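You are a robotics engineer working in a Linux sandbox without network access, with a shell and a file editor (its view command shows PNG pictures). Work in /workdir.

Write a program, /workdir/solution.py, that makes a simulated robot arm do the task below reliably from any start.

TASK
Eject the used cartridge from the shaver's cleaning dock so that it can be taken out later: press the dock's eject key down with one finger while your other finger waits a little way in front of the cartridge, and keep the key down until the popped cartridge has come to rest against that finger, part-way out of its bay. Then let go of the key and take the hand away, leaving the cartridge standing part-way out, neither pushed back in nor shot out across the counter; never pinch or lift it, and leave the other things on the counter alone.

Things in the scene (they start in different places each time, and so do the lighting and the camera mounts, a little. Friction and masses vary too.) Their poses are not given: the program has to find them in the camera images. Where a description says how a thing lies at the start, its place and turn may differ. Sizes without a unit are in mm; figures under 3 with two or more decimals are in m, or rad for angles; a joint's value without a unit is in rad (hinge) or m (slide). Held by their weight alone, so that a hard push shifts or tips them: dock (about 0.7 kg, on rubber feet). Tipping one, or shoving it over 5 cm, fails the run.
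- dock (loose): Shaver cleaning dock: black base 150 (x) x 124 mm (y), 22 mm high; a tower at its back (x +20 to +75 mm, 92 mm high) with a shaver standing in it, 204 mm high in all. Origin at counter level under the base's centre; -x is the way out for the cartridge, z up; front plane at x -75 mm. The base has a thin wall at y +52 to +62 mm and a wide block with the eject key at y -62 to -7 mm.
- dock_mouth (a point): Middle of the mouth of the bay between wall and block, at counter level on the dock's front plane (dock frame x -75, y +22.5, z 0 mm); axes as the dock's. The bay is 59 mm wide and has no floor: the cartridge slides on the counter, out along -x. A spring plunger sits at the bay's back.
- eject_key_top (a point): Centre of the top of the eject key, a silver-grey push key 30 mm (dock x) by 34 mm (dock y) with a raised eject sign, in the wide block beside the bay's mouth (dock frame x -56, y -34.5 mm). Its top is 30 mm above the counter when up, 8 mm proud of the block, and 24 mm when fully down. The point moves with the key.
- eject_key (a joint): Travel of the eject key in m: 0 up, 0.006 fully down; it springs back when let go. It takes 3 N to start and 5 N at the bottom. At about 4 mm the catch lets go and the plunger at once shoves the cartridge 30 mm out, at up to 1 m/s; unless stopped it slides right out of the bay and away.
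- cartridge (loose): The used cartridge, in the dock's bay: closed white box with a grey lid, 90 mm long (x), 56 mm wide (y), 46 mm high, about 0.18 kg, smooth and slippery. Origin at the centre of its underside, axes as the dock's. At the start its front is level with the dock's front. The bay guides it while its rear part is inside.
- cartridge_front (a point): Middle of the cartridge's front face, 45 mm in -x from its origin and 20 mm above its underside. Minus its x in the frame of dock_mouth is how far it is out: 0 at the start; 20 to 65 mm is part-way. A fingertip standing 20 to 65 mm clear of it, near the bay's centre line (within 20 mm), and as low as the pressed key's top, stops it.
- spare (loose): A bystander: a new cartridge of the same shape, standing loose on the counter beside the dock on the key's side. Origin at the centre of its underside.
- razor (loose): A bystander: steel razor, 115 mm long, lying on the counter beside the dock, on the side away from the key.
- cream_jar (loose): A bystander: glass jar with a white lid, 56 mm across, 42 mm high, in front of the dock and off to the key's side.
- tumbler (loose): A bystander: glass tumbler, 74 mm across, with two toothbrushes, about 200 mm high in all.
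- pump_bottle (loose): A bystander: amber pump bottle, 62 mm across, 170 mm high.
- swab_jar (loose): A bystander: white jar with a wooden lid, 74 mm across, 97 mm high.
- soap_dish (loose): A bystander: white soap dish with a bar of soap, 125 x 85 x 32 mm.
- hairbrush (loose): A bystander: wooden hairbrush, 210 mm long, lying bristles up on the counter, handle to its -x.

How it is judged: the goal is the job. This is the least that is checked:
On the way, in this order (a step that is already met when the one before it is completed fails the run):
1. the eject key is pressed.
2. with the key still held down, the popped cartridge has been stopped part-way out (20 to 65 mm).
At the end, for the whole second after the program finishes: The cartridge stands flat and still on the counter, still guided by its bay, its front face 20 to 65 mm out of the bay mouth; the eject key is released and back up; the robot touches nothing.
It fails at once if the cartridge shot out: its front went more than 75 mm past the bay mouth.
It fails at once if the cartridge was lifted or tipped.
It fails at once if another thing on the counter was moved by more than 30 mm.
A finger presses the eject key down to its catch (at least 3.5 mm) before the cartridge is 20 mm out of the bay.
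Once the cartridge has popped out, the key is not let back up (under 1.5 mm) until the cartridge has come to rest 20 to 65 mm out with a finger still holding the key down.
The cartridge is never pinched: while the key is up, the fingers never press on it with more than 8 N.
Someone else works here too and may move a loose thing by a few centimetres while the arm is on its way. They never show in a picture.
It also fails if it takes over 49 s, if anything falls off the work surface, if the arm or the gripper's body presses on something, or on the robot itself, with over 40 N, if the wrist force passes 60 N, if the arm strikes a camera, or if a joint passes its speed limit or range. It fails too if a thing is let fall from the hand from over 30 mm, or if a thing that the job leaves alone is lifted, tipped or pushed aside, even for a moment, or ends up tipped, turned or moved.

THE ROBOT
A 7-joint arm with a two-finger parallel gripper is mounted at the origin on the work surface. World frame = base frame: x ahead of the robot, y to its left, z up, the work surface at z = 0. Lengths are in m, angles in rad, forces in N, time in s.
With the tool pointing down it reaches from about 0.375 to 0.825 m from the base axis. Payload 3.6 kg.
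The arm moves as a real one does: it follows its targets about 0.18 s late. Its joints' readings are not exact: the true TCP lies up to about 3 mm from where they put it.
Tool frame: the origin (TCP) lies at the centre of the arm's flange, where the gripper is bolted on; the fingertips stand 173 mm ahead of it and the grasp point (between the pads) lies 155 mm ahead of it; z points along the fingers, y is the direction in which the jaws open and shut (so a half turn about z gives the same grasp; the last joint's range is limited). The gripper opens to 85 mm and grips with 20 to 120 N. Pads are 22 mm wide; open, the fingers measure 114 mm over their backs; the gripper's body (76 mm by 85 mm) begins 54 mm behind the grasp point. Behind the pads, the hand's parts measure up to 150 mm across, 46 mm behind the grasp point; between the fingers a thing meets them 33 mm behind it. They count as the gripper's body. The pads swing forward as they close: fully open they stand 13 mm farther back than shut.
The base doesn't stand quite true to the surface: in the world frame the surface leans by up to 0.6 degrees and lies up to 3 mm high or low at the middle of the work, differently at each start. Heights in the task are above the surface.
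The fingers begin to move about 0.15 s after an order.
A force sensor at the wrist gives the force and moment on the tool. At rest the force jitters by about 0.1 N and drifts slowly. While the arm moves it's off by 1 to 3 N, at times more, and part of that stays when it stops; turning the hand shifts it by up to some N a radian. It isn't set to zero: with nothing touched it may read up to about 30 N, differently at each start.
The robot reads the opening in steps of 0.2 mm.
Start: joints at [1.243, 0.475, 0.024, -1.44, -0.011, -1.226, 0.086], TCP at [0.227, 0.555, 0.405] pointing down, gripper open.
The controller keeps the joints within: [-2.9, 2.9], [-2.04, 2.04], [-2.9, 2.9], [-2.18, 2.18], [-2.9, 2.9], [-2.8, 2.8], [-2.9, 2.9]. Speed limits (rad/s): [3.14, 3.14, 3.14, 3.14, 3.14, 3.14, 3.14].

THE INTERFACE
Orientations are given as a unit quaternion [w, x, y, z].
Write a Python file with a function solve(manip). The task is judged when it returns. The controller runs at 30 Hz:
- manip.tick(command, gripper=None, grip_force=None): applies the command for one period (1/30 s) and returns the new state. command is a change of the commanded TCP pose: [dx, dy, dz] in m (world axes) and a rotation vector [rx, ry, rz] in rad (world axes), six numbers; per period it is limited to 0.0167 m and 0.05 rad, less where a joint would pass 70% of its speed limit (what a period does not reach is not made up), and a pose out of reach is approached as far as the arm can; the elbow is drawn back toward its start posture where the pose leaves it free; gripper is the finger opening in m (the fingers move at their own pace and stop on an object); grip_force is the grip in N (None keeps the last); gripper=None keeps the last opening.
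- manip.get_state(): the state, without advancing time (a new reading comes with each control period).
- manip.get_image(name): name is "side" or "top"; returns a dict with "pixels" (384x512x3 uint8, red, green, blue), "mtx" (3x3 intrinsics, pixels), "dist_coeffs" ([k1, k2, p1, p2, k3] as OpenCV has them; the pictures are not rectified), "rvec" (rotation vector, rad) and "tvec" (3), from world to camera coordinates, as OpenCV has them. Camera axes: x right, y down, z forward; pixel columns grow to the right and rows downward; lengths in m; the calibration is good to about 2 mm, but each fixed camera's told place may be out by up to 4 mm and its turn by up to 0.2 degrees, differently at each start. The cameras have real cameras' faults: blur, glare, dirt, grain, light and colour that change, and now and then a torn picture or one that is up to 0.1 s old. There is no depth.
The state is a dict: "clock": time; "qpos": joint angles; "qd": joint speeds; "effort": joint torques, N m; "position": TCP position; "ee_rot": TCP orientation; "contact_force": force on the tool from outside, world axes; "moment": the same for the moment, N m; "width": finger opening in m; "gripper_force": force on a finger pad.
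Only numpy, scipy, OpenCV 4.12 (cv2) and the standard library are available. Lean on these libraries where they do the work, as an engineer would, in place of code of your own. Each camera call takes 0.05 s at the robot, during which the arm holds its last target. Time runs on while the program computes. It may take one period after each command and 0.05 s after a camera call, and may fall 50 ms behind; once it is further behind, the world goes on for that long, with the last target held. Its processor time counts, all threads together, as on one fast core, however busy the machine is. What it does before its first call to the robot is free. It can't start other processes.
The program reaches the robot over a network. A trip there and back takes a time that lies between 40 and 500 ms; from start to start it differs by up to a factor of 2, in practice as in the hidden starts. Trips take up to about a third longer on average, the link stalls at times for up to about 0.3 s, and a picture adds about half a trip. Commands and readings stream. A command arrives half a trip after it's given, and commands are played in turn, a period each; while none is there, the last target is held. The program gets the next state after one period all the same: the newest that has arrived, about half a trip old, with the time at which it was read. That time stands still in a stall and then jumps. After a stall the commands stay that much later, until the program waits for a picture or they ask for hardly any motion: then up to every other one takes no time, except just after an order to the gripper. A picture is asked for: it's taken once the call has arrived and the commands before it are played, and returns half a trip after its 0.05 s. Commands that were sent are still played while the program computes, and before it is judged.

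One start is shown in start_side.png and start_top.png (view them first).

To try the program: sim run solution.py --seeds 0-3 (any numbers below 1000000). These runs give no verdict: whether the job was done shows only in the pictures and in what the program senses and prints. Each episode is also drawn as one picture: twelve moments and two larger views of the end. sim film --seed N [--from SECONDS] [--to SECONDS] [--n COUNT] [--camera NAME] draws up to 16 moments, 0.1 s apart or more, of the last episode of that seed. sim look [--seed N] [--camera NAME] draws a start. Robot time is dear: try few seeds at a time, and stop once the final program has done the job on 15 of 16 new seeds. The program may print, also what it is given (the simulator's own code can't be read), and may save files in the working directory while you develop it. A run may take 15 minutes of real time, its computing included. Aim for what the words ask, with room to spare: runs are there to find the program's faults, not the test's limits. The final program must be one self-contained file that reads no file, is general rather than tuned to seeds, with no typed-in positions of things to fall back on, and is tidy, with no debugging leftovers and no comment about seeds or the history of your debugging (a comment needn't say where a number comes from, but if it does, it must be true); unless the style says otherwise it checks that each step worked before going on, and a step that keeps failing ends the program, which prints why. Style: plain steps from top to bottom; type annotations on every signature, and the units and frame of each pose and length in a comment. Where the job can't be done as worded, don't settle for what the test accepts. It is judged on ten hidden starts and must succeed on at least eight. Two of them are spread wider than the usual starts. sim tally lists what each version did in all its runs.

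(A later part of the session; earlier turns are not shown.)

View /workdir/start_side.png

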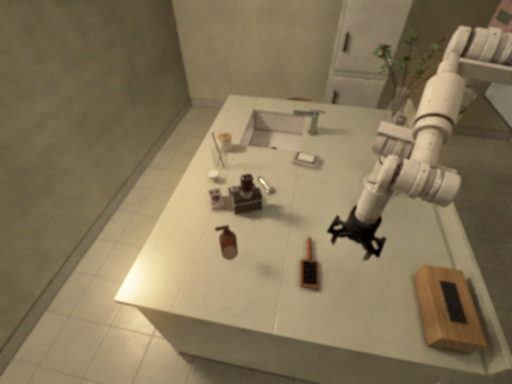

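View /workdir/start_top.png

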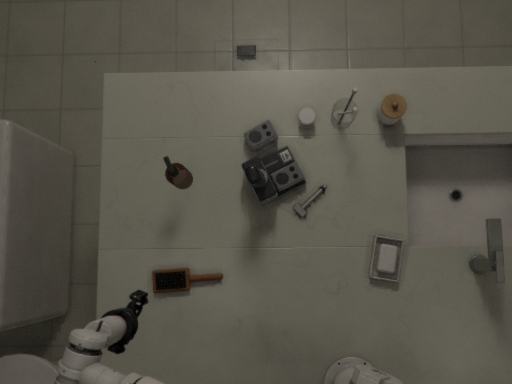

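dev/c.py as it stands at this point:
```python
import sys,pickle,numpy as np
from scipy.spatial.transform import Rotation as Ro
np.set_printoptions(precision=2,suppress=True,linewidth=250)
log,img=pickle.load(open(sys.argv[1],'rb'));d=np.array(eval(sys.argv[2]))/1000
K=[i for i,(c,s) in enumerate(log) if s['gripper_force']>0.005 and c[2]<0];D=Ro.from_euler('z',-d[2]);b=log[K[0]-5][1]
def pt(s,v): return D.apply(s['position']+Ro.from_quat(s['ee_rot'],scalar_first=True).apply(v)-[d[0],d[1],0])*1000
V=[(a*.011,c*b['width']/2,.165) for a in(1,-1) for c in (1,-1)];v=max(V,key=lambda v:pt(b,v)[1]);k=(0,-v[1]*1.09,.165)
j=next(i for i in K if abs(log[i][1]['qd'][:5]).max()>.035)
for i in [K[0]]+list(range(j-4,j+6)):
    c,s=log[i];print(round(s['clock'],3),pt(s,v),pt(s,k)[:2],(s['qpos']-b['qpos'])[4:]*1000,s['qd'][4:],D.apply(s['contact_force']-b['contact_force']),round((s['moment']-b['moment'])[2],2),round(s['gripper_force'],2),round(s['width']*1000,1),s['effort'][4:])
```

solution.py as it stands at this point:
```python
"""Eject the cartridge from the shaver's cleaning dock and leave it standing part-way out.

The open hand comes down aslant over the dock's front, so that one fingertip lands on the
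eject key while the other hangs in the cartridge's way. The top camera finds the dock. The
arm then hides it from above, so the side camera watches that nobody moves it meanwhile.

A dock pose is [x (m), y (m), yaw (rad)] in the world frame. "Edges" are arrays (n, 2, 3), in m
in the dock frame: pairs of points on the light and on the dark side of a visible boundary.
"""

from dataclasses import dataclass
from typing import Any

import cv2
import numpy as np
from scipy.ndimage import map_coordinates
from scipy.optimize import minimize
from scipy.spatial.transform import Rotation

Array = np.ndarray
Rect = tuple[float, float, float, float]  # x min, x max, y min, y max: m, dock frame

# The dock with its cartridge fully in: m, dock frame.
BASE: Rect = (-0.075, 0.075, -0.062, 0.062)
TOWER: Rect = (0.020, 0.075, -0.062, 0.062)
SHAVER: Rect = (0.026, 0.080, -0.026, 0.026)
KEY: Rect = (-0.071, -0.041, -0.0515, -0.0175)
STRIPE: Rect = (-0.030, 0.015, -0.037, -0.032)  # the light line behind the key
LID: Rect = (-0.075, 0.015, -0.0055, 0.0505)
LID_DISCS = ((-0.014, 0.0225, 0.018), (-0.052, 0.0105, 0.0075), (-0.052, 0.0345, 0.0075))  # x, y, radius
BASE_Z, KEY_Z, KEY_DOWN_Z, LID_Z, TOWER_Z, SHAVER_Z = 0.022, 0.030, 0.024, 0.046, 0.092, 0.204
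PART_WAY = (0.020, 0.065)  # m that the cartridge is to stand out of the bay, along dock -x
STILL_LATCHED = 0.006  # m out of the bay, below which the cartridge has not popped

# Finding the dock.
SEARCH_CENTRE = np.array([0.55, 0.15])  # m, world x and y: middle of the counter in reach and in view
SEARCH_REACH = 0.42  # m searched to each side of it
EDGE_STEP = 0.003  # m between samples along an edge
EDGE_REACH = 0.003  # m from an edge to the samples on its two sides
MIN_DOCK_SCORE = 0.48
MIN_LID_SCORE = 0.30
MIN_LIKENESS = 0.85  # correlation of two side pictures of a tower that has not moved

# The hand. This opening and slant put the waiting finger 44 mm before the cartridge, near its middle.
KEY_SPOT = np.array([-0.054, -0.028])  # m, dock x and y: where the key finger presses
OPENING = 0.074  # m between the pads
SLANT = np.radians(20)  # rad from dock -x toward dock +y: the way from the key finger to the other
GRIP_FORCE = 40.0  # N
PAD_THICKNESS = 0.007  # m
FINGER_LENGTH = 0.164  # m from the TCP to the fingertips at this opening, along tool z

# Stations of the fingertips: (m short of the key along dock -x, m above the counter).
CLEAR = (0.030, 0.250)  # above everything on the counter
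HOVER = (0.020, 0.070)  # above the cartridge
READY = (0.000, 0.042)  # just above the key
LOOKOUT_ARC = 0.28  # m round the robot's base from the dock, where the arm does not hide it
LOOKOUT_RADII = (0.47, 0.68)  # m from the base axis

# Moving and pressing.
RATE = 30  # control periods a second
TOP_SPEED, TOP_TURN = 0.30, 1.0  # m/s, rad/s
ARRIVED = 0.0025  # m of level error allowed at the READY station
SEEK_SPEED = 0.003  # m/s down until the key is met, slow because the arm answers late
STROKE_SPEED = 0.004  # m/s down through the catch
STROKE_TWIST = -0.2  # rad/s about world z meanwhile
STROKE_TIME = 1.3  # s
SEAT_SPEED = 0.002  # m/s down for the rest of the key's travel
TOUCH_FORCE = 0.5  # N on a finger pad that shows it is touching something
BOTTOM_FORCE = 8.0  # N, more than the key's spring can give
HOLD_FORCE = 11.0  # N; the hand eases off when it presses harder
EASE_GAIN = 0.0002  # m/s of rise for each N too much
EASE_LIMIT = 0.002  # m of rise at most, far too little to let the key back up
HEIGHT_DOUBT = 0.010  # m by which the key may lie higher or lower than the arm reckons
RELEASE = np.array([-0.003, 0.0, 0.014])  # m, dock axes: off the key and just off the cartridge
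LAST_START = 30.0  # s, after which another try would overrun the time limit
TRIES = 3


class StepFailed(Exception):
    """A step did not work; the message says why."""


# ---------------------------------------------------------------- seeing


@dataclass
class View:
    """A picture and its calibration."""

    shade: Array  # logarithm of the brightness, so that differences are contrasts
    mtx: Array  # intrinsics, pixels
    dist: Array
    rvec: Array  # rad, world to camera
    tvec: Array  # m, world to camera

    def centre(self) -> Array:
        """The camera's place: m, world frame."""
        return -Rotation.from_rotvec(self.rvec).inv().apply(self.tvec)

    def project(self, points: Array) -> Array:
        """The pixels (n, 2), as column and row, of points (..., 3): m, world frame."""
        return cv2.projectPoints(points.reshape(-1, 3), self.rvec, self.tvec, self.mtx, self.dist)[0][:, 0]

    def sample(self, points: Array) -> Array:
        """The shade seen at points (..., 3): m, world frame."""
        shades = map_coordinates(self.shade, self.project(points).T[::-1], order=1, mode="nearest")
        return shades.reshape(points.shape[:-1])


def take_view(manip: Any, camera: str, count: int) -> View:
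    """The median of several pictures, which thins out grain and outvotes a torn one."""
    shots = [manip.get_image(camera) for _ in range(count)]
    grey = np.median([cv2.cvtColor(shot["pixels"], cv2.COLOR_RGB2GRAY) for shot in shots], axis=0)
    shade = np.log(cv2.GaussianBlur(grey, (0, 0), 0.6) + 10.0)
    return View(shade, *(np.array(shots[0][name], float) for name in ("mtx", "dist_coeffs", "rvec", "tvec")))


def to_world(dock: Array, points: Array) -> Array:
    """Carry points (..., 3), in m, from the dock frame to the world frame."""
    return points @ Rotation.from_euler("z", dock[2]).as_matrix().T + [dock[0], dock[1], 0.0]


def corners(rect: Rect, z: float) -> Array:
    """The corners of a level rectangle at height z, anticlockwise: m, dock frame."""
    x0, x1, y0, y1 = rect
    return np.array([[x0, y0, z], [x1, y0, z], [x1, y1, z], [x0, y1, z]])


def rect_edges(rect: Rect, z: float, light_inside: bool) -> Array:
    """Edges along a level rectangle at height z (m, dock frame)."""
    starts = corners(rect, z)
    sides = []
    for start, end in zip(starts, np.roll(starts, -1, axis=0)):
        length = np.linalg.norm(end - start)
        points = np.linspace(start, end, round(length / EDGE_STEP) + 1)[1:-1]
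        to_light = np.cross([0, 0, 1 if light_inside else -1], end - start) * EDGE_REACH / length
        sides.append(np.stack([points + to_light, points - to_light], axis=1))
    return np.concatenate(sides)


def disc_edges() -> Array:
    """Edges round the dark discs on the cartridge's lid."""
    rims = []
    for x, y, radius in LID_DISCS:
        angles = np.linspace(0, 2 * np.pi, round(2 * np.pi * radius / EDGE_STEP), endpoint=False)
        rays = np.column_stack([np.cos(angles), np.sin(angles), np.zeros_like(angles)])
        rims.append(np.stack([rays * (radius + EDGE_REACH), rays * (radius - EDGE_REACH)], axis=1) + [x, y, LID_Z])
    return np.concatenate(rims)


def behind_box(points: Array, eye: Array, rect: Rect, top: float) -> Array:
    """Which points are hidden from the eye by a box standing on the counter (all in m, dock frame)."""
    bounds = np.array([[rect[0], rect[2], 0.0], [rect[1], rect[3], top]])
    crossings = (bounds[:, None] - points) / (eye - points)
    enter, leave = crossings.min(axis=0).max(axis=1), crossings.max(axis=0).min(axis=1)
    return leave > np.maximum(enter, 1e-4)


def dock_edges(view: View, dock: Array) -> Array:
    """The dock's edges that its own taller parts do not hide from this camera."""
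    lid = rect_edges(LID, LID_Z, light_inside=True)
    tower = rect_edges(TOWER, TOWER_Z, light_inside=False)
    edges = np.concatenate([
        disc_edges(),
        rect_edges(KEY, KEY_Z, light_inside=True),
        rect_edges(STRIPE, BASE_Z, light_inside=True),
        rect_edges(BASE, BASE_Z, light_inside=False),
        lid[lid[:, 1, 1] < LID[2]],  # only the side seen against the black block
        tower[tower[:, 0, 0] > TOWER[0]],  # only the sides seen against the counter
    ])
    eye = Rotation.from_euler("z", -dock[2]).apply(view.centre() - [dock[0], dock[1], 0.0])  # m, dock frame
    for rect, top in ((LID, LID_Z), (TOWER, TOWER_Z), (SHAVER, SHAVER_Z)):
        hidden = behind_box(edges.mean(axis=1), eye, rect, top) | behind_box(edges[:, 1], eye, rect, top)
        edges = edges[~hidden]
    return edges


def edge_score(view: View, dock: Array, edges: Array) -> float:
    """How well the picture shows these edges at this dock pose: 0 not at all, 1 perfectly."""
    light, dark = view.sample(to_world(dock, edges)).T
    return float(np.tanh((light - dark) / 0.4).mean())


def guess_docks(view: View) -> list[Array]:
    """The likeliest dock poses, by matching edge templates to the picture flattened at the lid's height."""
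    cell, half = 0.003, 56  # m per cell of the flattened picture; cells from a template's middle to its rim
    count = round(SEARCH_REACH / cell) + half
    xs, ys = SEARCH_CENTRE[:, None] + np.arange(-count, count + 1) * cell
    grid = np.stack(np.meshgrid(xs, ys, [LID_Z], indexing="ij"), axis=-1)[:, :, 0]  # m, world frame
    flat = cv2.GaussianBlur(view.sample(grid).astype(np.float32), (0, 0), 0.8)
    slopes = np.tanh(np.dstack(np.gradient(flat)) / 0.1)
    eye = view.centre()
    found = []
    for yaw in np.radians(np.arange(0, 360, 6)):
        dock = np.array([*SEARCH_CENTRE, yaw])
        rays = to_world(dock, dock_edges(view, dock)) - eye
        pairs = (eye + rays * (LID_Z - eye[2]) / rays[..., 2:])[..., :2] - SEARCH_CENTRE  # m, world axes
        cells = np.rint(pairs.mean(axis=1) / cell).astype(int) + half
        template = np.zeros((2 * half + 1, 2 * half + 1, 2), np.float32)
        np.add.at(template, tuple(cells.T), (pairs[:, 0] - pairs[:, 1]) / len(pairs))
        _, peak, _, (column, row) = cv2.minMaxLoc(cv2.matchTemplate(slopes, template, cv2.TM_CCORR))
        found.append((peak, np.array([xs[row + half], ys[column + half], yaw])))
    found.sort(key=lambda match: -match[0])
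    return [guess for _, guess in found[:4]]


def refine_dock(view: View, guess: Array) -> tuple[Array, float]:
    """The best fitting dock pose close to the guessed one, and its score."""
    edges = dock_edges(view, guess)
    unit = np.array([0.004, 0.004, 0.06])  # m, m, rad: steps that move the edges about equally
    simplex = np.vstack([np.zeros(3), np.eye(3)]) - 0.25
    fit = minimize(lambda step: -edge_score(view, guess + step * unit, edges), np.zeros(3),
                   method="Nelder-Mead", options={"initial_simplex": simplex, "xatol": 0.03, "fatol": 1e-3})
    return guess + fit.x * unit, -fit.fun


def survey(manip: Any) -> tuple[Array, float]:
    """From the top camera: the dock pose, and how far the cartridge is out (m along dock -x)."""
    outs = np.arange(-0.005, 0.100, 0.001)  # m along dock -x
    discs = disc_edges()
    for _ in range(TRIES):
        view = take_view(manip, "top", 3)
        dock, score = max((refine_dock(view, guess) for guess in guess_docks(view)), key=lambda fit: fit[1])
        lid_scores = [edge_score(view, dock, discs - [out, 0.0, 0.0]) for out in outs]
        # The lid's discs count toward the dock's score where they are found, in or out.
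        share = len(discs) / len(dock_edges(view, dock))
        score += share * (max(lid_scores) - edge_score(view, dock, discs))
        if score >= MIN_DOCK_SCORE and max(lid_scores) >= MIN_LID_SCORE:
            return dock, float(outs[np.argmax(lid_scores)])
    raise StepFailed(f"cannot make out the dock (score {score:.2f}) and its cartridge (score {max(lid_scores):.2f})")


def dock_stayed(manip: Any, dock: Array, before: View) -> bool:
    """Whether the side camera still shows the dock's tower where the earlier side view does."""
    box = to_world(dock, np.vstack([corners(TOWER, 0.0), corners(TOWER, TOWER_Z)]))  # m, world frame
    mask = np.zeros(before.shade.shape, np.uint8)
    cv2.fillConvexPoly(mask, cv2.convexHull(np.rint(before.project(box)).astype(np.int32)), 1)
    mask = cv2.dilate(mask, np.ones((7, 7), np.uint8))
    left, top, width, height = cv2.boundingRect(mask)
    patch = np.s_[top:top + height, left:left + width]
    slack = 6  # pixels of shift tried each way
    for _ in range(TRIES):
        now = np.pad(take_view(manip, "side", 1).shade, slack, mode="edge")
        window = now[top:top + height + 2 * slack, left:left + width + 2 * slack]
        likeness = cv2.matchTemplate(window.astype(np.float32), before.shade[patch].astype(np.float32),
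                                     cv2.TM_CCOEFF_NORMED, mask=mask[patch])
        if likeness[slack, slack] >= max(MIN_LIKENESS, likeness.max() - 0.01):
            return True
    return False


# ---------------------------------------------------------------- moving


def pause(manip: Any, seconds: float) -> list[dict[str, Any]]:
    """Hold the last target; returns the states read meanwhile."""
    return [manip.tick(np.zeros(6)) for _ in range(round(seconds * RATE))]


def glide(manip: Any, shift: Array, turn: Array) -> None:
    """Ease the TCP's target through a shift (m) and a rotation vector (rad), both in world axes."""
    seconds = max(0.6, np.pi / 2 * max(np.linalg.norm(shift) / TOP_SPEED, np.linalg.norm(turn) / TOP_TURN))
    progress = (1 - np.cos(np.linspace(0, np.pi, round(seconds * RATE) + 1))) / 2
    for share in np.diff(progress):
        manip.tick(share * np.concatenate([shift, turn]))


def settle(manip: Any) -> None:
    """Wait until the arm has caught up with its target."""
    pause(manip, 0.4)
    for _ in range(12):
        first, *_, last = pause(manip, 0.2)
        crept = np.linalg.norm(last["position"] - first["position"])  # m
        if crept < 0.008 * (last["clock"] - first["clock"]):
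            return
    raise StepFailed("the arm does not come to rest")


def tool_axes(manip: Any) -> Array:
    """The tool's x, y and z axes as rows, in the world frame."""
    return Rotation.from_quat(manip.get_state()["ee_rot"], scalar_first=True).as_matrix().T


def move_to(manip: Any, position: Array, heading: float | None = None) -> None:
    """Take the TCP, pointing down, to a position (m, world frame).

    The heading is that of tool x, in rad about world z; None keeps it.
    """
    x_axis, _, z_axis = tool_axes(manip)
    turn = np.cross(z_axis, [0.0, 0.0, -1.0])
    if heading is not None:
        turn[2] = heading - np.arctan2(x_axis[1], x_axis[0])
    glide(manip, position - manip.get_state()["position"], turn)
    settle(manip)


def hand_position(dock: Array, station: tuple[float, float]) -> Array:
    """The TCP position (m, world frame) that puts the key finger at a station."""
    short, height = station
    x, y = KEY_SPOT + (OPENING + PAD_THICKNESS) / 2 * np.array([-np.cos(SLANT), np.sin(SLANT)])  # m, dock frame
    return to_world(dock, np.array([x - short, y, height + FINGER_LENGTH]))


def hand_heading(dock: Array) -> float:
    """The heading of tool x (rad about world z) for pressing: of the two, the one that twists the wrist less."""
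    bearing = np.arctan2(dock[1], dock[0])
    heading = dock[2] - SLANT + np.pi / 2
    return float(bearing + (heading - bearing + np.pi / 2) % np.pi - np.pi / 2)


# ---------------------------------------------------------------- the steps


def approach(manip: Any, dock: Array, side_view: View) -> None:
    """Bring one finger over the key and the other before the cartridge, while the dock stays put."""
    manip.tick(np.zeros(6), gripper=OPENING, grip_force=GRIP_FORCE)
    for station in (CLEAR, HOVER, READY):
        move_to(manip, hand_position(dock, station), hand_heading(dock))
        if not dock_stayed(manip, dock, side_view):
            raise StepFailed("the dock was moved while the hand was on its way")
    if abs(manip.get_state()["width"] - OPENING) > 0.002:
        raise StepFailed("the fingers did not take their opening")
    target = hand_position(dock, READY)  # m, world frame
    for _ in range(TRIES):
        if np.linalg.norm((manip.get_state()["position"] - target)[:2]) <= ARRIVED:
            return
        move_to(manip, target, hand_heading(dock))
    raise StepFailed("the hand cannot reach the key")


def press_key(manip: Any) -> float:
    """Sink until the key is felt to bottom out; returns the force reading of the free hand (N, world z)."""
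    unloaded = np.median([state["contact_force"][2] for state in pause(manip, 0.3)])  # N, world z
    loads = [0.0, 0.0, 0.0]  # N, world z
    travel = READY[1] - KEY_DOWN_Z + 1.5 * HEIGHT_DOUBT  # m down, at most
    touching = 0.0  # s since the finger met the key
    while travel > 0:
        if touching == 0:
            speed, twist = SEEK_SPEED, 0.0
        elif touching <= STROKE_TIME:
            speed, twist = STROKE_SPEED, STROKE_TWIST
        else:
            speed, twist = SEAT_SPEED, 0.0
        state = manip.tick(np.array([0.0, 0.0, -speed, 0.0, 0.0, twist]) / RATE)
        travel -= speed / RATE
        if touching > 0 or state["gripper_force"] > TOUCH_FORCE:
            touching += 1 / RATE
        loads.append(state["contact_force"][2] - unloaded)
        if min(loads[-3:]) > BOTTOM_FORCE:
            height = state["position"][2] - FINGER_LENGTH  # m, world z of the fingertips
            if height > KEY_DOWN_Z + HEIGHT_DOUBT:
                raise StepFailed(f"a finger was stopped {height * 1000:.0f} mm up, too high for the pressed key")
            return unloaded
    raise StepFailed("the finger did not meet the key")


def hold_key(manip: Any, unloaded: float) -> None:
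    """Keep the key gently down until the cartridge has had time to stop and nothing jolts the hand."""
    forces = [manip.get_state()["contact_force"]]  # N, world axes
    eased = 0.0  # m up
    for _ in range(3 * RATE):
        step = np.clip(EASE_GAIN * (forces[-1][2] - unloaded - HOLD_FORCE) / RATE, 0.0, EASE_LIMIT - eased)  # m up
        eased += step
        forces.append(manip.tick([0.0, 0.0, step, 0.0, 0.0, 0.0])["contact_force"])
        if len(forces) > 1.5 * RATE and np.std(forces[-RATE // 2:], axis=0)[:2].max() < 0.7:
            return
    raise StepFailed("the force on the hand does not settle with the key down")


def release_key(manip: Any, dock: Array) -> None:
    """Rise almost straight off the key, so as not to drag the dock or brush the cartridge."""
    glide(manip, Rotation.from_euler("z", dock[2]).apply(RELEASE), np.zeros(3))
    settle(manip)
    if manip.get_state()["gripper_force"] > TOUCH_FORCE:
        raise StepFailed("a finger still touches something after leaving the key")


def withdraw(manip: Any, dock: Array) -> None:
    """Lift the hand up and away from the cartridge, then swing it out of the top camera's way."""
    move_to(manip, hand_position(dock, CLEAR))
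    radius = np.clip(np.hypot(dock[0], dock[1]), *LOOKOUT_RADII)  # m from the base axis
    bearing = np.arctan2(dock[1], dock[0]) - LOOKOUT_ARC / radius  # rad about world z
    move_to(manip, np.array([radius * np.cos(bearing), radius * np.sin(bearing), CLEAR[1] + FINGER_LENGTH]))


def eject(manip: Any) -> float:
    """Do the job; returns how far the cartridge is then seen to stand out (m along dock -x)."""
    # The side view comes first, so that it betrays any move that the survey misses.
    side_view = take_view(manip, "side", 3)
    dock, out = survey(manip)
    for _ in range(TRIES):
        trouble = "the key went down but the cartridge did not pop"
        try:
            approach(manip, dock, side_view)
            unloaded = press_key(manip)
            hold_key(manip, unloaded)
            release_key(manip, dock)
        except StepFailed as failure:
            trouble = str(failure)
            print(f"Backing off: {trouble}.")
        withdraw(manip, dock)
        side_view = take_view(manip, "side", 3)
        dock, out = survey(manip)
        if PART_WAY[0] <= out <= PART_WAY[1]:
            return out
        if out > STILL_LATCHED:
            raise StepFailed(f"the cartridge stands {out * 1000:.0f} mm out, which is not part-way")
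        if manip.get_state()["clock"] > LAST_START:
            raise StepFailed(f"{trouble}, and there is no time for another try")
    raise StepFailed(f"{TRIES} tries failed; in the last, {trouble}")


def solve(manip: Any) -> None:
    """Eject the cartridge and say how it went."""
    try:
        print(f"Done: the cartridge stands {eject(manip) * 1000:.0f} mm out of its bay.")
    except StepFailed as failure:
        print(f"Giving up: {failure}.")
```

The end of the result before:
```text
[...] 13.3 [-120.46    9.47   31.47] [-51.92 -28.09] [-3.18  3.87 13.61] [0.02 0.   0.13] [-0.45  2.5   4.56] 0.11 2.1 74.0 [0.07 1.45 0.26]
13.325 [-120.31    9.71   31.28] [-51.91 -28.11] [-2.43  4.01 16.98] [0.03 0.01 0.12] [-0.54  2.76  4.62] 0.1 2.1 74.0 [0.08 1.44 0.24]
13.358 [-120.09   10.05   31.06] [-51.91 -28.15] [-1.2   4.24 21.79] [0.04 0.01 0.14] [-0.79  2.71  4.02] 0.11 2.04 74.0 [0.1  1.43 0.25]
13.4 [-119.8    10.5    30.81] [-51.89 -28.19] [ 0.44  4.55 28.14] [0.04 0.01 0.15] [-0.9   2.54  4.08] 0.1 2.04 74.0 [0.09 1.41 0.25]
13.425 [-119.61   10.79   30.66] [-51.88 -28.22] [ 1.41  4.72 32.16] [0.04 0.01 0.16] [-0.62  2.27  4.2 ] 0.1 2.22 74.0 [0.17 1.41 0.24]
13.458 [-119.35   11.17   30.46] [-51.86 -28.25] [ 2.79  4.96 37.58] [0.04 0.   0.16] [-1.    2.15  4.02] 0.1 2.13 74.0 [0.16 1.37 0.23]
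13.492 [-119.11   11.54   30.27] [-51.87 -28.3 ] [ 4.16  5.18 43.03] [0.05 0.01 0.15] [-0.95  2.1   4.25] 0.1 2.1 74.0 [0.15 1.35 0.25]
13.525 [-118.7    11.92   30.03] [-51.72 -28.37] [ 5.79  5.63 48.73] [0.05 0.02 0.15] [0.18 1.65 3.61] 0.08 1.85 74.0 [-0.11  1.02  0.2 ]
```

```bash
cd /workdir; sed -i 's/range(j-4,j+6)/range(j+3,j+16))+list(range(j+16,min(j+70,len(log)),5)/' dev/c.py; python3 dev/c.py data/run_36431.pkl 648.2,100.1,1276.1
```

```text
12.825 [-120.79    8.84   33.51] [-51.85 -27.97] [-1.    1.02  0.77] [-0.01  0.01  0.  ] [-0.39 -0.06  0.43] 0.0 0.24 74.0 [-1.52  0.73  0.15]
13.458 [-119.35   11.17   30.46] [-51.86 -28.25] [ 2.79  4.96 37.58] [0.04 0.   0.16] [-1.    2.15  4.02] 0.1 2.13 74.0 [0.16 1.37 0.23]
13.492 [-119.11   11.54   30.27] [-51.87 -28.3 ] [ 4.16  5.18 43.03] [0.05 0.01 0.15] [-0.95  2.1   4.25] 0.1 2.1 74.0 [0.15 1.35 0.25]
13.525 [-118.7    11.92   30.03] [-51.72 -28.37] [ 5.79  5.63 48.73] [0.05 0.02 0.15] [0.18 1.65 3.61] 0.08 1.85 74.0 [-0.11  1.02  0.2 ]
13.55 [-118.22   12.11   29.83] [-51.43 -28.49] [ 6.88  6.25 53.06] [0.03 0.02 0.18] [0.35 0.58 3.47] 0.07 1.9 74.0 [0.01 0.75 0.2 ]
13.592 [-117.75   12.6    29.62] [-51.31 -28.55] [ 7.95  6.57 61.25] [0.04 0.   0.05] [-0.62  0.75  4.01] 0.01 1.94 74.0 [0.28 0.85 0.15]
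13.625 [-119.01   12.38   29.66] [-52.81 -29.17] [ 8.22  6.52 65.38] [ 0.4  -0.09  0.29] [-2.38 -0.24  4.08] 0.11 2.28 74.0 [0.76 0.75 0.29]
13.658 [-119.03   12.68   29.34] [-53.23 -29.5 ] [11.47  6.6  71.15] [0.06 0.01 0.17] [1.44 2.29 4.29] 0.11 1.99 74.0 [-0.28  0.88  0.26]
13.7 [-119.12   12.75   29.15] [-53.72 -30.05] [13.31  6.58 78.37] [0.03 0.   0.17] [1.46 2.12 3.62] 0.12 2.02 74.0 [-0.22  0.95  0.26]
13.725 [-118.96   12.84   29.12] [-53.76 -30.26] [14.02  6.55 82.69] [ 0.03 -0.    0.18] [0.53 2.25 4.1 ] 0.13 2.02 74.0 [-0.12  0.96  0.27]
13.758 [-118.62   13.09   29.06] [-53.68 -30.41] [14.77  6.5  88.64] [ 0.02 -0.    0.18] [-1.32  2.59  3.8 ] 0.11 2.04 74.0 [0.11 1.04 0.25]
13.792 [-118.24   13.32   28.99] [-53.57 -30.57] [15.55  6.5  94.6 ] [0.03 0.   0.17] [-1.99  2.19  3.78] 0.08 2.06 74.0 [0.27 1.12 0.22]
13.833 [-117.8    13.54   28.92] [-53.45 -30.83] [ 16.89   6.48 101.55] [ 0.04 -0.    0.16] [-1.76  2.27  4.31] 0.13 2.37 74.0 [0.32 1.25 0.27]
13.867 [-117.42   13.69   28.85] [-53.38 -31.11] [ 18.24   6.49 107.45] [ 0.04 -0.    0.17] [-1.44  2.4   3.62] 0.12 2.21 74.0 [0.18 1.36 0.24]
13.892 [-117.17   13.77   28.8 ] [-53.35 -31.35] [ 19.23   6.5  111.71] [0.04 0.   0.17] [-0.76  2.56  4.21] 0.13 2.27 74.0 [0.11 1.45 0.28]
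14.058 [-115.8    14.09   28.34] [-53.54 -33.16] [ 25.21   7.55 140.95] [0.03 0.01 0.18] [0.45 3.04 4.37] 0.16 2.31 74.0 [-0.14  1.36  0.3 ]
14.233 [-114.88   14.57   27.79] [-54.34 -34.87] [ 30.61   8.64 171.96] [0.03 0.01 0.18] [1.6  2.63 4.57] 0.16 2.4 74.0 [-0.23  1.17  0.31]
14.4 [-114.13   15.2    27.29] [-55.28 -36.23] [ 35.37   9.24 201.48] [0.02 0.   0.16] [1.7  2.59 5.99] 0.2 3.23 74.0 [-0.3   1.21  0.34]
14.567 [-113.48   15.51   27.19] [-55.63 -37.05] [ 36.97   9.62 219.58] [-0.    0.    0.06] [1.83 3.83 8.76] 0.26 4.43 74.0 [-0.46  1.42  0.41]
```

```bash
cd /workdir; python3 - <<'E'
s=open('solution.py').read()
def rep(a,b):
    global s
    assert s.count(a)==1,a
    s=s.replace(a,b)
rep('[-0.054, -0.028]','[-0.056, -0.028]');rep('0.042)','0.044)');rep('TWIST = -0.2 ','TWIST = -0.25 ');rep('STROKE_TIME = 1.3','STROKE_TIME = 1.2')
rep('''# The hand. This opening and slant put the waiting finger 44 mm before the cartridge, near its middle.
''','''# The hand. The waiting finger starts 50 mm before the cartridge; the stroke's twist brings it to about 41 mm.
''')
rep('''of the free hand (N, world z)."""''','''of the free hand (N, world z).

    The hand twists a little as the key passes its catch. The key's friction then takes up the play in
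    the wrist's last joint, which the cartridge's blow would otherwise whip across at about the joint's
    speed limit. The rest of the twist keeps the waiting finger up against the cartridge if it rebounds.
    """''')
open('solution.py','w').write(s)
E
mkdir -p old; mv data/run_* old/; cat solution.py dev/rec.py > dev/r.py; sim run dev/r.py --seeds 100-107 | tee dev/o1.txt
```

```text
seed 100: ran (27.54 s, 1.67 s of it while the program computed)
  peaks (forces smoothed over 0.04 s; joint_speed as a share of its limit): {'wrist_N': 31.71, 'joint_speed': 0.58}
  printed:
    dock [ 484.9  327.6 1241.1] out 0
    dock [ 489.   323.9 1279.2] out 42
    Done: the cartridge stands 42 mm out of its bay.
    data/run_97556.pkl
seed 101: ran (28.81 s, 1.48 s of it while the program computed)
  peaks (forces smoothed over 0.04 s; joint_speed as a share of its limit): {'wrist_N': 28.8, 'joint_speed': 0.2}
  printed:
    dock [ 550.6  136.9 1839.9] out 1
    dock [ 558.3  133.5 1862.8] out 36
    Done: the cartridge stands 36 mm out of its bay.
    data/run_44730.pkl
seed 102: ran (26.49 s, 1.16 s of it while the program computed)
  peaks (forces smoothed over 0.04 s; joint_speed as a share of its limit): {'wrist_N': 29.76, 'joint_speed': 0.26}
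  printed:
    dock [ 534.2  325.1 1484.6] out 1
    dock [ 539.4  322.3 1514.5] out 33
    Done: the cartridge stands 33 mm out of its bay.
    data/run_81767.pkl
seed 103: ran (28.97 s, 1.11 s of it while the program computed)
  peaks (forces smoothed over 0.04 s; joint_speed as a share of its limit): {'wrist_N': 28.9, 'joint_speed': 0.24}
  printed:
    dock [ 594.8   65.3 1992.9] out 1
    dock [ 601.5   64.9 2012.1] out 30
    Done: the cartridge stands 30 mm out of its bay.
    data/run_22526.pkl
seed 104: ran (26.91 s, 1.33 s of it while the program computed)
  peaks (forces smoothed over 0.04 s; joint_speed as a share of its limit): {'wrist_N': 29.49, 'joint_speed': 0.49}
  printed:
    dock [ 605.3  234.9 1324.1] out 0
    dock [ 609.4  231.8 1364.7] out 37
    Done: the cartridge stands 37 mm out of its bay.
    data/run_07361.pkl
seed 105: ran (27.31 s, 1.4 s of it while the program computed)
  peaks (forces smoothed over 0.04 s; joint_speed as a share of its limit): {'wrist_N': 27.67, 'joint_speed': 0.28}
  printed:
    dock [ 590.9  407.9 1665. ] out 0
    dock [ 596.3  406.4 1695.1] out 32
    Done: the cartridge stands 32 mm out of its bay.
    data/run_70547.pkl
seed 106: ran (30.43 s, 1.52 s of it while the program computed)
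  peaks (forces smoothed over 0.04 s; joint_speed as a share of its limit): {'wrist_N': 30.1, 'joint_speed': 0.31}
  printed:
    dock [ 646.3  207.2 1622.7] out -1
    dock [ 651.7  205.1 1657.1] out 41
    Done: the cartridge stands 41 mm out of its bay.
    data/run_79005.pkl
seed 107: ran (25.62 s, 1.06 s of it while the program computed)
  peaks (forces smoothed over 0.04 s; joint_speed as a share of its limit): {'wrist_N': 27.74, 'joint_speed': 0.37}
  printed:
    dock [ 506.4  240.8 1874.2] out 1
    dock [ 511.5  240.7 1912.9] out 45
    Done: the cartridge stands 45 mm out of its bay.
    data/run_26668.pkl
seed 100 drawn, picture: /workdir/pics/film_35_100.png
seed 101 drawn, picture: /workdir/pics/film_35_101.png
seed 102 drawn, picture: /workdir/pics/film_35_102.png
seed 103 drawn, picture: /workdir/pics/film_35_103.png
seed 104 drawn, picture: /workdir/pics/film_35_104.png
seed 105 drawn, picture: /workdir/pics/film_35_105.png
seed 106 drawn, picture: /workdir/pics/film_35_106.png
seed 107 drawn, picture: /workdir/pics/film_35_107.png
8 run
```

```bash
cd /workdir; cat > dev/d.py <<'E'
import sys,pickle,re,numpy as np
from scipy.spatial.transform import Rotation as Ro
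np.set_printoptions(precision=1,suppress=True,linewidth=250)
for blk in open(sys.argv[1]).read().split('seed ')[1:]:
    m=re.search(r'data/run_\d+.pkl',blk)
    if not m: continue
    log,img=pickle.load(open(m[0],'rb'));d=np.array(re.findall(r'dock \[(.*?)\]',blk)[-2].split(),float)/1000
    T=[i for i,(c,s) in enumerate(log) if c[2]<0 and c[0]==0 and c[1]==0 and c[5]!=0 or abs(c[5]*30+.25)<1e-9];D=Ro.from_euler('z',-d[2]);b=log[T[0]-15][1]
    def pt(s,v): return D.apply(s['position']+Ro.from_quat(s['ee_rot'],scalar_first=True).apply(v)-[d[0],d[1],0])*1000
    V=[(a*.011,c*b['width']/2,.164) for a in(1,-1) for c in (1,-1)];v=max(V,key=lambda v:pt(b,v)[1]);k=(0,-v[1]*1.09,.164)
    j=min(range(T[0],T[0]+50),key=lambda i:pt(log[i][1],v)[0]-pt(log[i-1][1],v)[0])
    t0=next(i for i in range(T[0],T[0]+50) if abs(log[i][1]['qpos'][6]-log[T[0]][1]['qpos'][6])>.008)
    print(blk[:3],'touch z %.1f twist seen %d pop %d'%(pt(log[T[0]][1],k)[2],t0-T[0],j-T[0]),'corner at pop',pt(log[j-1][1],v),'end',pt(log[T[0]+75][1],v),re.findall(r'out (\d+)',blk)[-1],re.search("'wrist.*",blk)[0])
    if blk[:3] in sys.argv[2:]:
        for i in range(T[0],T[0]+110,4):
            c,s=log[i];print('  ',i-T[0],pt(s,v),pt(s,k)[:2],D.apply(s['contact_force']-b['contact_force']),round(c[2]*3e4,1),round(c[5]*30,2))
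E
python3 dev/d.py dev/o1.txt 100 103
```

```text
100 touch z 31.3 twist seen 11 pop 31 corner at pop [-120.8   13.6   27.2] end [-115.7   15.    24.3] 42 'wrist_N': 31.71, 'joint_speed': 0.58}
   0 [-124.6    8.4   31.1] [-55.6 -28.3] [-0.4 -0.1  2.3] -4.0 -0.25
   4 [-124.7    8.4   30.8] [-55.6 -28.3] [-1.   0.1  3.7] -4.0 -0.25
   8 [-124.6    8.5   30.3] [-55.7 -28.3] [-0.7  0.3  3.7] -4.0 -0.25
   12 [-124.2    9.4   29.5] [-55.8 -28.4] [0.4 2.2 4. ] -4.0 -0.25
   16 [-123.6   10.7   28.5] [-56.3 -29. ] [1.9 2.3 4. ] -4.0 -0.25
   20 [-123.    11.4   28. ] [-57.  -30.5] [2.2 2.5 4.3] -4.0 -0.25
   24 [-122.1   12.4   27.8] [-57.6 -31.8] [2.4 2.5 4.4] -4.0 -0.25
   28 [-121.2   13.2   27.5] [-58.3 -33.1] [2.3 2.5 4.8] -4.0 -0.25
   32 [-121.4   13.5   27. ] [-60.1 -34.9] [2.2 1.  3.7] -4.0 -0.25
   36 [-120.    14.9   26.4] [-60.3 -35.5] [0.5 2.3 4.1] -2.0 0.0
   40 [-118.5   15.7   25.9] [-60.4 -36.6] [0.9 2.8 4.6] -2.0 0.0
   44 [-117.2   16.2   25.5] [-60.7 -37.8] [1.5 2.5 4.9] -2.0 0.0
   48 [-116.6   16.4   25.2] [-60.9 -38.3] [1.5 2.9 4.7] -2.0 0.0
   52 [-116.3   16.4   25.1] [-60.9 -38.7] [0.6 2.7 4.5] -2.0 0.0
   56 [-116.2   16.1   24.9] [-60.8 -39. ] [-0.7  3.1  5.7] -2.0 0.0
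   60 [-116.    15.7   24.8] [-60.6 -39.4] [-1.5  4.1  9.1] -2.0 0.0
   64 [-115.9   15.4   24.7] [-60.4 -39.7] [-2.8  4.8 12.1] 0.1 0.0
   68 [-115.7   15.1   24.6] [-60.3 -40. ] [-3.   5.5 15.3] 0.6 0.0
   72 [-115.7   15.    24.4] [-60.3 -40.1] [-3.8  6.7 20.4] 1.7 0.0
   76 [-115.7   15.    24.3] [-60.3 -40.1] [-4.   7.9 24.5] 2.6 0.0
   80 [-115.7   14.9   24.2] [-60.3 -40.2] [-4.9  8.6 28. ] 3.3 0.0
   84 [-115.7   14.9   24.2] [-60.3 -40.2] [-5.   9.  29.2] 3.9 0.0
   88 [-115.8   14.9   24.3] [-60.3 -40.2] [-4.8  8.2 26.8] 3.4 0.0
   92 [-115.8   15.    24.4] [-60.3 -40.1] [-4.4  7.9 24.1] 0.0 0.0
   96 [-115.8   15.    24.5] [-60.3 -40.1] [-4.1  7.2 21.2] 0.0 0.0
   100 [-115.8   15.1   24.5] [-60.3 -40. ] [-3.6  6.6 18.9] 0.0 0.0
   104 [-115.8   15.1   24.6] [-60.3 -40. ] [-3.1  6.2 18.3] 0.0 0.0
   108 [-115.8   15.1   24.6] [-60.4 -40. ] [-3.3  6.4 18.3] 9.5 0.0
101 touch z 30.9 twist seen 10 pop 25 corner at pop [-120.4   13.3   27.3] end [-117.6   14.2   24.4] 36 'wrist_N': 28.8, 'joint_speed': 0.2}
102 touch z 30.3 twist seen 9 pop 27 corner at pop [-122.2   14.    26.7] end [-116.3   15.2   23.5] 33 'wrist_N': 29.76, 'joint_speed': 0.26}
103 touch z 29.8 twist seen 9 pop 22 corner at pop [-121.6   13.8   25.9] end [-117.1   14.3   23.5] 30 'wrist_N': 28.9, 'joint_speed': 0.24}
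   0 [-125.2    8.5   29.8] [-56.2 -28.2] [0.1 0.  2.2] -4.0 -0.25
   4 [-125.2    8.5   29.6] [-56.2 -28.2] [0.3 0.2 3.4] -4.0 -0.25
   8 [-125.     8.9   29.1] [-56.2 -28.2] [0.1 0.3 3.7] -4.0 -0.25
   12 [-124.2   10.4   28.1] [-56.3 -28.3] [0.6 0.5 3.5] -4.0 -0.25
   16 [-123.    12.2   27. ] [-56.4 -28.5] [1.8 2.1 3.9] -4.0 -0.25
   20 [-121.7   13.8   26. ] [-56.4 -29.1] [2.9 3.  3.5] -4.0 -0.25
   24 [-122.8   13.9   26.1] [-59.1 -31.4] [2.3 1.6 4. ] -4.0 -0.25
   28 [-121.7   14.5   25.8] [-59.6 -32.9] [1.6 2.8 4. ] -4.0 -0.25
   32 [-120.6   14.9   25.5] [-59.9 -34.4] [1.3 2.7 3.8] -4.0 -0.25
   36 [-119.3   15.4   25. ] [-60.3 -35.9] [1.3 3.2 4.5] -2.0 0.0
   40 [-118.    15.9   24.5] [-60.9 -37.4] [1.8 2.3 4.7] -2.0 0.0
   44 [-117.1   16.1   24.1] [-61.1 -38.3] [1.1 2.8 4.4] -2.0 0.0
   48 [-116.8   16.1   24. ] [-61.2 -38.8] [1.6 2.9 4.6] -2.0 0.0
   52 [-116.8   15.8   23.9] [-61.3 -39.2] [1.5 3.2 4.6] -2.0 0.0
   56 [-116.8   15.7   23.8] [-61.3 -39.4] [1.6 3.  4.5] -2.0 0.0
   60 [-116.8   15.7   23.8] [-61.3 -39.4] [1.6 3.  4.5] -2.0 0.0
   64 [-116.9   15.    23.6] [-61.4 -40.1] [2.  4.1 9.1] 0.0 0.0
   68 [-117.    14.8   23.6] [-61.5 -40.2] [ 1.9  4.4 10. ] 0.0 0.0
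   72 [-117.    14.5   23.6] [-61.5 -40.5] [ 2.3  4.7 11.7] 0.0 0.0
   76 [-117.1   14.2   23.5] [-61.6 -40.8] [ 2.9  5.3 13.3] 0.4 0.0
   80 [-117.2   13.9   23.4] [-61.6 -41. ] [ 3.   6.  15.4] 0.7 0.0
   84 [-117.2   13.8   23.3] [-61.6 -41.1] [ 3.6  5.9 18.6] 1.3 0.0
   88 [-117.2   13.8   23.2] [-61.6 -41.2] [ 4.1  6.7 22. ] 1.9 0.0
   92 [-117.2   13.7   23.2] [-61.6 -41.2] [ 4.6  7.4 24.8] 2.5 0.0
   96 [-117.2   13.7   23.1] [-61.6 -41.2] [ 4.7  8.2 28. ] 3.1 0.0
   100 [-117.2   13.7   23.1] [-61.6 -41.2] [ 4.7  7.7 26.2] 3.1 0.0
   104 [-117.2   13.7   23.2] [-61.6 -41.2] [ 4.5  7.5 25.1] 2.8 0.0
   108 [-117.2   13.8   23.2] [-61.6 -41.2] [ 4.3  7.4 23.6] 0.0 0.0
104 touch z 30.6 twist seen 8 pop 30 corner at pop [-120.8   14.2   26.6] end [-116.3   15.2   23.8] 37 'wrist_N': 29.49, 'joint_speed': 0.49}
105 touch z 34.2 twist seen 10 pop 30 corner at pop [-120.8   13.4   30.1] end [-116.1   14.8   27.3] 32 'wrist_N': 27.67, 'joint_speed': 0.28}
106 touch z 32.1 twist seen 11 pop 25 corner at pop [-122.5   13.7   28.2] end [-116.5   14.6   25.6] 41 'wrist_N': 30.1, 'joint_speed': 0.31}
107 touch z 31.5 twist seen 8 pop 32 corner at pop [-120.    14.3   27.4] end [-116.7   14.5   24.8] 45 'wrist_N': 27.74, 'joint_speed': 0.37}
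```

```bash
cd /workdir; python3 - <<'E'
s=open('solution.py').read()
def rep(a,b):
    global s
    assert s.count(a)==1,a
    s=s.replace(a,b)
rep('[-0.056, -0.028]','[-0.056, -0.030]');rep('OPENING = 0.074','OPENING = 0.077');rep('STROKE_TIME = 1.2','STROKE_TIME = 1.05')
rep('starts 50 mm','starts 53 mm');rep('about 41 mm','about 46 mm')
rep('SEAT_SPEED = 0.002','SEAT_SPEED = 0.0012');rep('HOLD_FORCE = 11.0','HOLD_FORCE = 7.0');rep('EASE_LIMIT = 0.002  # m of rise at most, far too','EASE_LIMIT = 0.0025  # m of rise at most, too')
open('solution.py','w').write(s)
E
cat > dev/t2.py <<'E'
import sys,glob,pickle;sys.path.insert(0,'.')
import solution as S, numpy as np, cv2
mt=cv2.matchTemplate;L=[]
def spy(*a,**k):
    r=mt(*a,**k)
    if 'mask' in k:L.append((round(float(r[6,6]),3),round(float(r.max()),3)))
    return r
cv2.matchTemplate=spy
class M:
    def __init__(s,l):s.l=l;s.i=-1
    def get_image(s,n):s.i+=1;return s.l[s.i%len(s.l)]
out=[]
for f in sorted(glob.glob('data/run_*')):
    log,img=pickle.load(open(f,'rb'));sd=[r for n,_,r in img if n=='side'];tp=[r for n,_,r in img if n=='top']
    d,o=S.survey(M(tp[:3]));v=S.take_view(M(sd[:3]),'side',3);L.clear()
    ok=[S.dock_stayed(M([r]),d,v) for r in sd[3:-3]];a=list(L);L.clear()
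    bad=[S.dock_stayed(M([dict(sd[4],pixels=np.roll(sd[4]['pixels'],sh,(0,1)))]),d,v) for sh in((1,0),(0,1),(-2,0),(0,8))]
    e,o=S.survey(M(tp[-3:]));w=S.take_view(M(tp[-3:]),'top',3);u=S.take_view(M(tp[:3]),'top',3)
    print(f[-9:-4],ok,a,bad,[x[0] for x in L[::3]],'scores %.2f %.2f lid %.2f'%(S.refine_dock(u,d)[1],S.refine_dock(w,e)[1],S.edge_score(w,e,S.disc_edges()-[o,0,0])))
    g=lambda v:np.exp(v.shade)/np.median(np.exp(v.shade))*150
    out.append(np.clip(np.dstack([g(w),g(w),g(u)]),0,255).astype('u1')[60:340,90:450])
while len(out)%4:out.append(out[0]*0)
cv2.imwrite('dev/z.png',cv2.resize(np.vstack([np.hstack(out[i:i+4]) for i in range(0,len(out),4)]),None,fx=1.4,fy=1.4))
E
python3 dev/t2.py
```

View /workdir/dev/z.png

```text
07361 [True, True, True] [(0.998, 0.998), (0.991, 0.991), (0.993, 0.993)] [False, False, False, False] [0.933, 0.959, 0.885, 0.467] scores 0.84 0.57 lid 0.74
22526 [True, True, True] [(0.999, 0.999), (0.997, 0.997), (0.981, 0.981)] [False, False, False, False] [0.969, 0.959, 0.853, 0.181] scores 0.70 0.51 lid 0.78
26668 [True, True, True] [(0.997, 0.997), (0.995, 0.995), (0.99, 0.99)] [False, False, False, False] [0.954, 0.955, 0.824, 0.278] scores 0.82 0.62 lid 0.89
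44730 [True, True, True] [(0.999, 0.999), (0.996, 0.996), (0.997, 0.997)] [False, False, False, False] [0.965, 0.966, 0.851, 0.372] scores 0.76 0.54 lid 0.82
70547 [True, True, True] [(0.999, 0.999), (0.999, 0.999), (0.997, 0.997)] [False, False, False, False] [0.978, 0.985, 0.919, 0.757] scores 0.70 0.49 lid 0.61
79005 [True, True, True] [(0.998, 0.998), (0.977, 0.977), (0.969, 0.969)] [False, False, False, False] [0.947, 0.931, 0.876, 0.295] scores 0.77 0.50 lid 0.78
81767 [True, True, True] [(0.999, 0.999), (0.999, 0.999), (0.999, 0.999)] [False, False, False, False] [0.973, 0.982, 0.91, 0.686] scores 0.73 0.51 lid 0.73
97556 [True, True, True] [(0.973, 0.973), (0.995, 0.995), (0.989, 0.989)] [False, False, False, False] [0.941, 0.955, 0.808, 0.458] scores 0.81 0.64 lid 0.81
```

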